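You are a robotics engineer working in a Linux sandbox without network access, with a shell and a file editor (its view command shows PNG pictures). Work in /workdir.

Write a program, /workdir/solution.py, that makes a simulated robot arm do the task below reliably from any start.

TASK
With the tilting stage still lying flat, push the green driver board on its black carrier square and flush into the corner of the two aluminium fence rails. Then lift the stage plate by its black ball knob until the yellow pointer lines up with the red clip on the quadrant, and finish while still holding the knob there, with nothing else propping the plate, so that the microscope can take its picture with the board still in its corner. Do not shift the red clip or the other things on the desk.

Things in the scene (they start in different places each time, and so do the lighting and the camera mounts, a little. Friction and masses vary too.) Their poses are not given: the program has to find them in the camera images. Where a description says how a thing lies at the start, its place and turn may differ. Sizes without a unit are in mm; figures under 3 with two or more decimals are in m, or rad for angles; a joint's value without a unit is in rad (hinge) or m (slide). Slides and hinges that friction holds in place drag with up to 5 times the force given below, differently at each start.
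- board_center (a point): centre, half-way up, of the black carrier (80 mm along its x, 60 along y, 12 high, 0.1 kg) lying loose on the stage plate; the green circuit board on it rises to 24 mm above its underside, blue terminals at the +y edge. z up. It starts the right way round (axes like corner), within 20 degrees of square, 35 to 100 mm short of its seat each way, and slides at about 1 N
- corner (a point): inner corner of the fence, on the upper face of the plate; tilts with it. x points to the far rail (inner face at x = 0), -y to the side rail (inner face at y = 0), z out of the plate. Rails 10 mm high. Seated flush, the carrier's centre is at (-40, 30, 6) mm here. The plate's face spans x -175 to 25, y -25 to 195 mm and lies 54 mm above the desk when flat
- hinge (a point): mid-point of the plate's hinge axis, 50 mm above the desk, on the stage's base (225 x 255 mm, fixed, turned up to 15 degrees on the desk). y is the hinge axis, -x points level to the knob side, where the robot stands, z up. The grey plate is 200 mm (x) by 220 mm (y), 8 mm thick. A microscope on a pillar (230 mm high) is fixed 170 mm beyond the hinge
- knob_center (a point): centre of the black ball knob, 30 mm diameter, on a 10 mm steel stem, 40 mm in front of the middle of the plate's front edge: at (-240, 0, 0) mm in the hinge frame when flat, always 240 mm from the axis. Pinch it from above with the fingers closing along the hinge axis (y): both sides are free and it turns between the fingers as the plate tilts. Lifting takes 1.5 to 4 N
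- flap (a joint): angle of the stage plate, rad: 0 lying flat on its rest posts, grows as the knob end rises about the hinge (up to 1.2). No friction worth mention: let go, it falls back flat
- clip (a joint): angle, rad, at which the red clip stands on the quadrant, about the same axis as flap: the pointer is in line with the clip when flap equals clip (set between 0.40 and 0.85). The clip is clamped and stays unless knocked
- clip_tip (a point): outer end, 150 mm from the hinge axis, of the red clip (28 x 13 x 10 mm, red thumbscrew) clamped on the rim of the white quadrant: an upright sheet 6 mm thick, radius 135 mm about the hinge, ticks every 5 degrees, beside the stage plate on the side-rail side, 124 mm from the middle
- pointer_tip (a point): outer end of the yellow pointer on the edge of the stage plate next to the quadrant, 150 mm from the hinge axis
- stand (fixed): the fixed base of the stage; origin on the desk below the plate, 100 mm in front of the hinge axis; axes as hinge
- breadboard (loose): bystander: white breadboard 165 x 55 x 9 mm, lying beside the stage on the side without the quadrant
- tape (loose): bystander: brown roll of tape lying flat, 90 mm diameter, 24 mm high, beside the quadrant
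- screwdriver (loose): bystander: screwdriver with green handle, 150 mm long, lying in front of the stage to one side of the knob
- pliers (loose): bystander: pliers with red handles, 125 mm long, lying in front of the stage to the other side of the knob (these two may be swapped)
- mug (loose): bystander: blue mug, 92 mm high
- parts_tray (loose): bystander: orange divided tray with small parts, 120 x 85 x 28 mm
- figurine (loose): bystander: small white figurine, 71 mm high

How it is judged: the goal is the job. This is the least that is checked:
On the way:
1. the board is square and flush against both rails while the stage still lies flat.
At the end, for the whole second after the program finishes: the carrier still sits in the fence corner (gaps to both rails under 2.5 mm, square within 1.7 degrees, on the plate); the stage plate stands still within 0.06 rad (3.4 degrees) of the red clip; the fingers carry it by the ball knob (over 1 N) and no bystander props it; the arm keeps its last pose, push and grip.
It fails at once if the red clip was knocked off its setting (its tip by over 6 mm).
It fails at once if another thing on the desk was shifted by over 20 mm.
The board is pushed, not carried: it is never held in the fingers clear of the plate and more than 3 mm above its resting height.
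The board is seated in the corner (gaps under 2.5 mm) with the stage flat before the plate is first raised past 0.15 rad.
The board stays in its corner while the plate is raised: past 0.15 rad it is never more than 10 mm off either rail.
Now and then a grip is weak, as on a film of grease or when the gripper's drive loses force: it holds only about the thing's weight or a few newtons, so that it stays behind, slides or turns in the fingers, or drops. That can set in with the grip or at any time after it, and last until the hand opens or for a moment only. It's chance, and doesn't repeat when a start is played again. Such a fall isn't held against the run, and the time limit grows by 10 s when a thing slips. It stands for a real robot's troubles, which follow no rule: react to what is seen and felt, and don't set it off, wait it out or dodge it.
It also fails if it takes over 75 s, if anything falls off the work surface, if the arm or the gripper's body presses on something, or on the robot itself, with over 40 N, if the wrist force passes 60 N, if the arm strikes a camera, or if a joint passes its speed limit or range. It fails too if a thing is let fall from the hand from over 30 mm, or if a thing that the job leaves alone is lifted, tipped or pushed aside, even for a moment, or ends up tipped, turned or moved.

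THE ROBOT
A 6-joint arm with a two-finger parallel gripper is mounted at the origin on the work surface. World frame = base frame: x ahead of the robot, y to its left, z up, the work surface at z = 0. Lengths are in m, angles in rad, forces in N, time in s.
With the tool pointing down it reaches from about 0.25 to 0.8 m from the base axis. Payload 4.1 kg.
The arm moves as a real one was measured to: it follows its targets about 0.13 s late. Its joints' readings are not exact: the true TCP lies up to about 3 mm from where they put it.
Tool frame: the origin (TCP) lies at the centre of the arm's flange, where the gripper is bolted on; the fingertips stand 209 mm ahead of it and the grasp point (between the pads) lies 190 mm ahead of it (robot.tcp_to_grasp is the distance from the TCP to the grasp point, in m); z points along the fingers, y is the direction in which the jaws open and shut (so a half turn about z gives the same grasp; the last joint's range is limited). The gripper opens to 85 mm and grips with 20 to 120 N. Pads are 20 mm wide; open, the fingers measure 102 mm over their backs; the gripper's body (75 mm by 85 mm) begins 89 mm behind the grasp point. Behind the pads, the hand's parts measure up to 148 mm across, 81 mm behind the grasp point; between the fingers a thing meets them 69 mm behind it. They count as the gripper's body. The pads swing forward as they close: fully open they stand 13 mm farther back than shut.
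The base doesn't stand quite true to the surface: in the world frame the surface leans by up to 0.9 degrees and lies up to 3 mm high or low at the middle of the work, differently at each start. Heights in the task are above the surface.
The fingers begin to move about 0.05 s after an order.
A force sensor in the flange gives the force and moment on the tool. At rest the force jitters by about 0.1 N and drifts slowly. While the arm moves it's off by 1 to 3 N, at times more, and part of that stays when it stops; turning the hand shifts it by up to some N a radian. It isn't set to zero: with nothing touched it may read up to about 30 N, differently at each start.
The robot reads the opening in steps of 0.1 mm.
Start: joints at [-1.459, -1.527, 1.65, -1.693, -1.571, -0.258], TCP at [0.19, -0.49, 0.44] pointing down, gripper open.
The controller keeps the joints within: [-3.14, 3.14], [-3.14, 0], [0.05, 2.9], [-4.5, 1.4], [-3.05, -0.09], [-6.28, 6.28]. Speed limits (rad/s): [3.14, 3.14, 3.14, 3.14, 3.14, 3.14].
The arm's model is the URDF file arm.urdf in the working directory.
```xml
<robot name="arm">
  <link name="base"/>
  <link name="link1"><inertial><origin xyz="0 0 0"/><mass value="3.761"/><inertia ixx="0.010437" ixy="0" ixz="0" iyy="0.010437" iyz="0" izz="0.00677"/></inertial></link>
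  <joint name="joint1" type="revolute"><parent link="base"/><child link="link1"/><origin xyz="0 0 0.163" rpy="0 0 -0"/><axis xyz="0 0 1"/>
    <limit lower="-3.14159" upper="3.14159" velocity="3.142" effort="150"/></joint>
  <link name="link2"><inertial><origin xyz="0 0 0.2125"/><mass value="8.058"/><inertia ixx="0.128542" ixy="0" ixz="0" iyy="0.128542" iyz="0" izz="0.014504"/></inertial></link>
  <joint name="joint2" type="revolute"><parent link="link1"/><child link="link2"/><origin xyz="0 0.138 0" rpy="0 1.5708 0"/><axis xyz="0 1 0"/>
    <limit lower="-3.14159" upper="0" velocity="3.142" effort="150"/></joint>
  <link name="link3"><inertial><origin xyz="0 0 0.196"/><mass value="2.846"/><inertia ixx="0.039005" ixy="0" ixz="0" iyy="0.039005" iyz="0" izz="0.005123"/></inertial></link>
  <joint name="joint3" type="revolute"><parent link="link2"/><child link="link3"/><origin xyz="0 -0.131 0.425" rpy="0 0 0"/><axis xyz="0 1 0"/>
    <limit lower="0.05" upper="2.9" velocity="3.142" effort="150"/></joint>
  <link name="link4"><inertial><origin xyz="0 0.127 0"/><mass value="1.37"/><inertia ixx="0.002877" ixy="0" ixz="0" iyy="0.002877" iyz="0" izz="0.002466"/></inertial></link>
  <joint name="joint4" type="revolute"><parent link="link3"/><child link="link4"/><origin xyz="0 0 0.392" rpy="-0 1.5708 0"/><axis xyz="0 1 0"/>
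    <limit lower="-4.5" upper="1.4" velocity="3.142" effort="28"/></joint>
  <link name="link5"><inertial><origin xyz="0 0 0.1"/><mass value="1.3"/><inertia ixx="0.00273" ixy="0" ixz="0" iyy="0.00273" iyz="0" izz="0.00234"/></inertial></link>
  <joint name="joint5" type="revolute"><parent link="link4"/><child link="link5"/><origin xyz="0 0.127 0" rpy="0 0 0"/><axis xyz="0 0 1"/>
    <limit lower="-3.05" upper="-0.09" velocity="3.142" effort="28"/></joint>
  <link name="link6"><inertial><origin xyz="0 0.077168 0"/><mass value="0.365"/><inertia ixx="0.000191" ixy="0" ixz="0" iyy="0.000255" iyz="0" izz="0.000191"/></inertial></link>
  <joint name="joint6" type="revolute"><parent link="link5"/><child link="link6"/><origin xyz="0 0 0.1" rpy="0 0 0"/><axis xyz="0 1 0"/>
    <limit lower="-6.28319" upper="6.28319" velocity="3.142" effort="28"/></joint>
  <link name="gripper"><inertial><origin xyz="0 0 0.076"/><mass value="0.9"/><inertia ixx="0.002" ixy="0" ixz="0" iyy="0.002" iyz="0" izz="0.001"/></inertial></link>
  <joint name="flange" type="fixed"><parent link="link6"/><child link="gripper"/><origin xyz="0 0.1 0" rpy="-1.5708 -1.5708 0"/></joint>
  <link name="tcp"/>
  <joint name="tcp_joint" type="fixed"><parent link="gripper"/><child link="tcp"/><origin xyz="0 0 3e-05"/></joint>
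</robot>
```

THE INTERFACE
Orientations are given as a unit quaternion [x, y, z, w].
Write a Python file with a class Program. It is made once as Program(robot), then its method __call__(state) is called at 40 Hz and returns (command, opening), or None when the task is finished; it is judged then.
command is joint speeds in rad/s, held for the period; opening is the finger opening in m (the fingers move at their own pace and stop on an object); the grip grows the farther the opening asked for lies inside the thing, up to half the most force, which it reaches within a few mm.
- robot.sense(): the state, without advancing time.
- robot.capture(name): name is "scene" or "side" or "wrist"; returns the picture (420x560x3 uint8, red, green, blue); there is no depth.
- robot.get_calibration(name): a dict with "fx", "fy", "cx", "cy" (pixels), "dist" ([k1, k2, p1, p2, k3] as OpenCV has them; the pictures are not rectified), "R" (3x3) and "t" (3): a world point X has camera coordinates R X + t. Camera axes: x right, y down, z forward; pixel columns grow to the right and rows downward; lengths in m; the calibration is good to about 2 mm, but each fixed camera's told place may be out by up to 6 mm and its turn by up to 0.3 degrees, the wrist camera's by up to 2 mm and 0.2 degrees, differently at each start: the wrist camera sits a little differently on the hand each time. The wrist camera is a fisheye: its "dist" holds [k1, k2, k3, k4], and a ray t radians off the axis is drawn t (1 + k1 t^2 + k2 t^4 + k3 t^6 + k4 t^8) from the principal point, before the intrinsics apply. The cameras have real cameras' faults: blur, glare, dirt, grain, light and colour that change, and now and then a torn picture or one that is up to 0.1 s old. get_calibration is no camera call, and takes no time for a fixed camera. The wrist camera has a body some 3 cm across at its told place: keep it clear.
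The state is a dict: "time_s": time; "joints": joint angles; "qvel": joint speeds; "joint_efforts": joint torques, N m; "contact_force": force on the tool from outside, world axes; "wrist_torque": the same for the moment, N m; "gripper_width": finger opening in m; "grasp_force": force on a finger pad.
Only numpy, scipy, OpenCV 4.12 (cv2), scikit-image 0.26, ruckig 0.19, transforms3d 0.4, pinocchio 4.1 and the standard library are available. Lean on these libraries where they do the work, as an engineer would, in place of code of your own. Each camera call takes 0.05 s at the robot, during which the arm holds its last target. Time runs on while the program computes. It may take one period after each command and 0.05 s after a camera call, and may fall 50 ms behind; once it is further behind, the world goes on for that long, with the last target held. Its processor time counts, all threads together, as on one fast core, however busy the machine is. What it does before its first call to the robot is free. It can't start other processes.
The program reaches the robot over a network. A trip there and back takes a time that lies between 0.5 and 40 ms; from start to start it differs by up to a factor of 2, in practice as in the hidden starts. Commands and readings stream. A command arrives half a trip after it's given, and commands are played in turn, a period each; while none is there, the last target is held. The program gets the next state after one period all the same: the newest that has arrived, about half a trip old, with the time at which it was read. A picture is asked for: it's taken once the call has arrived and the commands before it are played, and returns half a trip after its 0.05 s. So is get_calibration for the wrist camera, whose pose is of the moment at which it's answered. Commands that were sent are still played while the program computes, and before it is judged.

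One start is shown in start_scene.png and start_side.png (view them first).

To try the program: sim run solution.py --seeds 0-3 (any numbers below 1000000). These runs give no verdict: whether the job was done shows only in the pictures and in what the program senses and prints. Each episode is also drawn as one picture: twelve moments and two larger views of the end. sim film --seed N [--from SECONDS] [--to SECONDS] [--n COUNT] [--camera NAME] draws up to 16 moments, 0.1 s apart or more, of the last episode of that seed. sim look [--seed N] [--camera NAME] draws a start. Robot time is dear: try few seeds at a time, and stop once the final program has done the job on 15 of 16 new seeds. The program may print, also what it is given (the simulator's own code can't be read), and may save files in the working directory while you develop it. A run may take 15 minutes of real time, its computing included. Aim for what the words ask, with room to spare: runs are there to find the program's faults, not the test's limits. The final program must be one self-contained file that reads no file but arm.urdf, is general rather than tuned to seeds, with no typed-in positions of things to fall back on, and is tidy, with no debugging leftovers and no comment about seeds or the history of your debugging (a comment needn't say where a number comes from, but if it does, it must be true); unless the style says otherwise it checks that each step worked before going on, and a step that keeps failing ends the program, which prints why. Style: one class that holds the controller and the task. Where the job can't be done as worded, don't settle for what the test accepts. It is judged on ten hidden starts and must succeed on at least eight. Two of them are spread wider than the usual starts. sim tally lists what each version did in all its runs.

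View /workdir/start_scene.png

View /workdir/start_side.png

```bash
cd /workdir; ls -la; sim --help; sim run --help; sim look --help; sim film --help; nproc; python3 -c "import cv2,scipy,pinocchio,ruckig;print('ok')"; python3 -c "import matplotlib"
```

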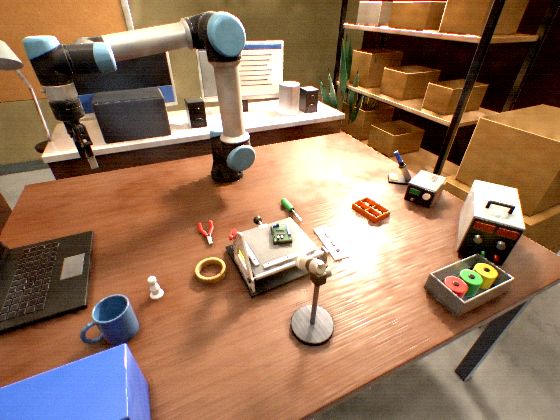

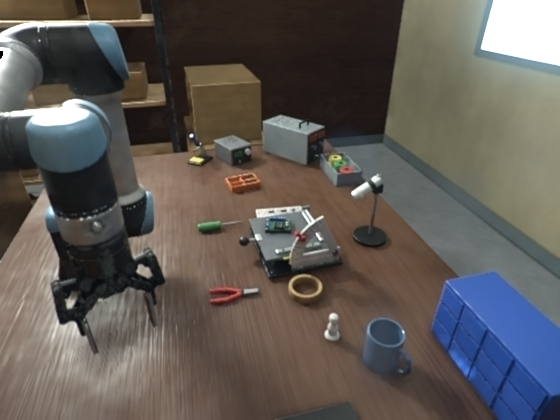

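```text
total 712
drwxr-xr-x  3 agent agent   4096 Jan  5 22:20 .
drwxr-xr-x 23 root  root    4096 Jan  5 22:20 ..
-rw-r--r--  1 agent agent   2852 Jan  1  1970 arm.urdf
drwxr-xr-x  2 agent agent   4096 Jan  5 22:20 pics
-rw-r--r--  1 agent agent 433547 Jan  1  1970 start_scene.png
-rw-r--r--  1 agent agent 277626 Jan  1  1970 start_side.png
usage: sim [-h] {run,look,film,tally} ...

positional arguments:
  {run,look,film,tally}

options:
  -h, --help            show this help message and exit
usage: sim run [-h] [--seeds SEEDS] [--film] program

positional arguments:
  program

options:
  -h, --help     show this help message and exit
  --seeds SEEDS
  --film
usage: sim look [-h] [--seed SEED] [--camera CAMERA]

options:
  -h, --help       show this help message and exit
  --seed SEED
  --camera CAMERA
usage: sim film [-h] [--seed SEED] [--from START] [--to STOP] [--n N]
                [--camera CAMERA]

options:
  -h, --help       show this help message and exit
  --seed SEED
  --from START
  --to STOP
  --n N
  --camera CAMERA
4
ok
Traceback (most recent call last):
  File "<string>", line 1, in <module>
    import matplotlib
ModuleNotFoundError: No module named 'matplotlib'
```

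```bash
cd /workdir; mkdir -p dev; cat > dev/p0.py <<'E'
import numpy as np, cv2
np.set_printoptions(precision=4,suppress=True)
class Program:
    def __init__(s,robot):
        s.r=robot
    def __call__(s,state):
        print(state, s.r.tcp_to_grasp, [a for a in dir(s.r) if a[0]!='_'])
        for n in ("scene","side","wrist"):
            print(n,s.r.get_calibration(n))
            cv2.imwrite(f"dev/p0_{n}.png",s.r.capture(n)[:,:,::-1])
        return None
E
sim run dev/p0.py --seeds 0; sim look --seed 1; sim look --seed 2 --camera side; ls pics dev
```

```text
seed 0: ran (1.47 s)
  peaks (forces smoothed over 0.04 s; joint_speed as a share of its limit): {'wrist_N': 0.04, 'joint_speed': 0.0}
  printed:
    {'time_s': 0.0, 'joints': array([-1.4591, -1.5271,  1.6496, -1.6932, -1.5708, -0.2581]), 'qvel': array([ 0.0002, -0.0003, -0.0006, -0.0002, -0.0003,  0.0002]), 'joint_efforts': array([ -0.1203, -24.3345, -22.9936,  -2.5604,  -0.012 ,   0.012 ]), 'contact_force': array([  7.2899,  13.9671, -23.3921]), 'wrist_torque': array([ 0.4542, -0.0282,  0.1262]), 'grasp_force': 0.0, 'gripper_width': 0.08542799999999999} 0.1897 ['MotionError', 'capture', 'get_calibration', 'sense', 'tcp_to_grasp']
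    scene {'fx': 290.6166666666667, 'fy': 290.6166666666667, 'cx': 279.5, 'cy': 209.5, 'dist': array([0.0016, 0.    , 0.    , 0.    , 0.    ]), 'R': array([[ 0.4069,  0.9134,  0.0117],
           [ 0.57  , -0.2439, -0.7846],
           [-0.7138,  0.3259, -0.6198]]), 't': array([-0.2454, -0.2181,  1.3796])}
    side {'fx': 381.5233333333333, 'fy': 381.5233333333333, 'cx': 279.5, 'cy': 209.5, 'dist': array([-0.05,  0.06,  0.  ,  0.  ,  0.  ]), 'R': array([[ 0.973 , -0.2306,  0.0053],
           [-0.1128, -0.4958, -0.8611],
           [ 0.2012,  0.8372, -0.5085]]), 't': array([-0.5473,  0.1706,  1.0797])}
    wrist {'fx': 157.185, 'fy': 157.185, 'cx': 279.6633333333333, 'cy': 210.10666666666668, 'dist': array([ 0.0713, -0.0274,  0.0026, -0.0004]), 'R': array([[-0.9323, -0.3616,  0.0003],
           [-0.3482,  0.8982,  0.2683],
           [-0.0972,  0.25  , -0.9633]]), 't': array([-0.0167,  0.4709,  0.5682])}
1 run
picture: /workdir/pics/look_1.png
picture: /workdir/pics/look_2.png
dev:
p0.py
p0_scene.png
p0_side.png
p0_wrist.png

pics:
look_1.png
look_2.png
```

View /workdir/dev/p0_wrist.png

View /workdir/pics/look_1.png

View /workdir/pics/look_2.png

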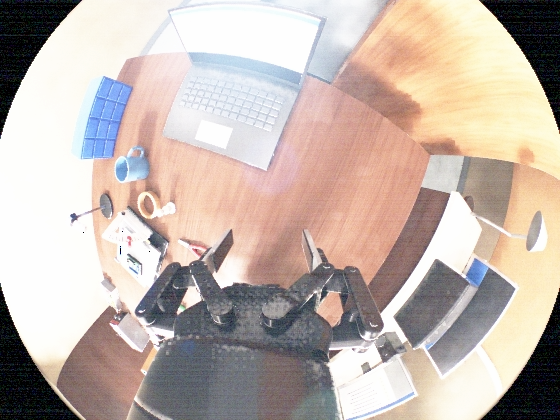

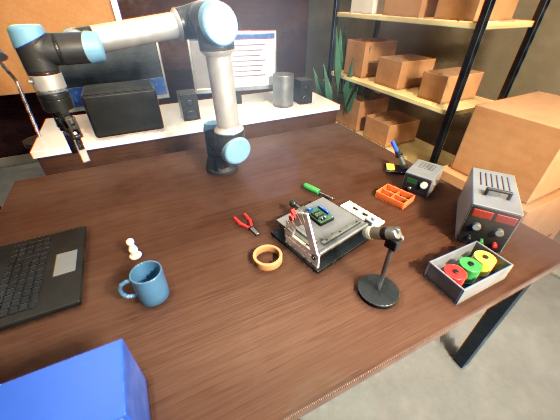

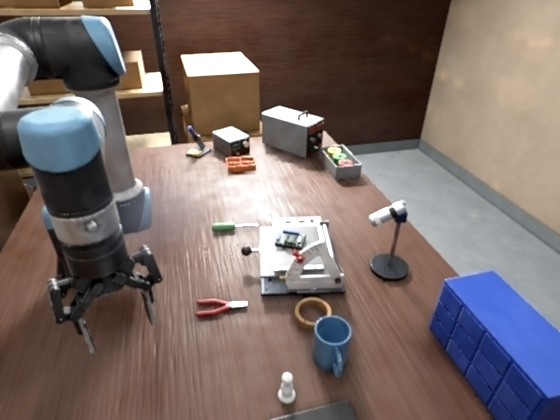

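```bash
cd /workdir; cat > dev/g.py <<'E'
import numpy as np, pinocchio as pin
np.set_printoptions(precision=4,suppress=True)
m=pin.buildModelFromUrdf('arm.urdf');d=m.createData()
q=np.array([-1.4591, -1.5271,  1.6496, -1.6932, -1.5708, -0.2581])
pin.framesForwardKinematics(m,d,q);T=d.oMf[m.getFrameId('tcp')].homogeneous;print(T)
R=np.array([[-0.9323, -0.3616,  0.0003],[-0.3482,  0.8982,  0.2683],[-0.0972,  0.25  , -0.9633]]);t=np.array([-0.0167,  0.4709,  0.5682])
C=np.eye(4);C[:3,:3]=R.T;C[:3,3]=-R.T@t
print(np.linalg.inv(T)@C)
R=np.array([[ 0.973 , -0.2306,  0.0053],[-0.1128, -0.4958, -0.8611],[ 0.2012,  0.8372, -0.5085]]);t=np.array([-0.5473,  0.1706,  1.0797])
c=-R.T@t;print(c)
for u,v,z in[(244,241,.05),(277,226,.07),(369,236,0),(246,251,.05),(290,240,.07)]:
    r=R.T@np.array([(u-279.5)/381.5,(v-209.5)/381.5,1]);print(c+r*(z-c[2])/r[2])
R=np.array([[ 0.4069,  0.9134,  0.0117],[ 0.57  , -0.2439, -0.7846],[-0.7138,  0.3259, -0.6198]]);print(-R.T@[-0.2454, -0.2181,  1.3796])
E
python3 dev/g.py; python3 -c "
import cv2
a=cv2.imread('start_scene.png')[180:350,180:380];b=cv2.imread('start_side.png')[160:330,200:400]
cv2.imwrite('dev/z.png',cv2.resize(cv2.hconcat([a,b]),None,fx=4,fy=4,interpolation=cv2.INTER_CUBIC))"
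```

View /workdir/dev/z.png

```text
[[ 0.3614 -0.9324 -0.      0.1897]
 [-0.9324 -0.3614  0.0001 -0.4895]
 [-0.0001 -0.     -1.      0.4397]
 [ 0.      0.      0.      1.    ]]
[[ 0.0002 -0.9634 -0.2681  0.081 ]
 [ 1.      0.      0.0003  0.0165]
 [-0.0003 -0.2682  0.9633  0.0186]
 [ 0.      0.      0.      1.    ]]
[ 0.3345 -0.9455  0.6988]
[ 0.4479 -0.0309  0.05  ]
[ 0.5534 -0.0039  0.07  ]
[ 0.8541 -0.0229  0.    ]
[ 0.446  -0.0804  0.05  ]
[ 0.5731 -0.0836  0.07  ]
[ 1.2089 -0.2787  0.6868]
```

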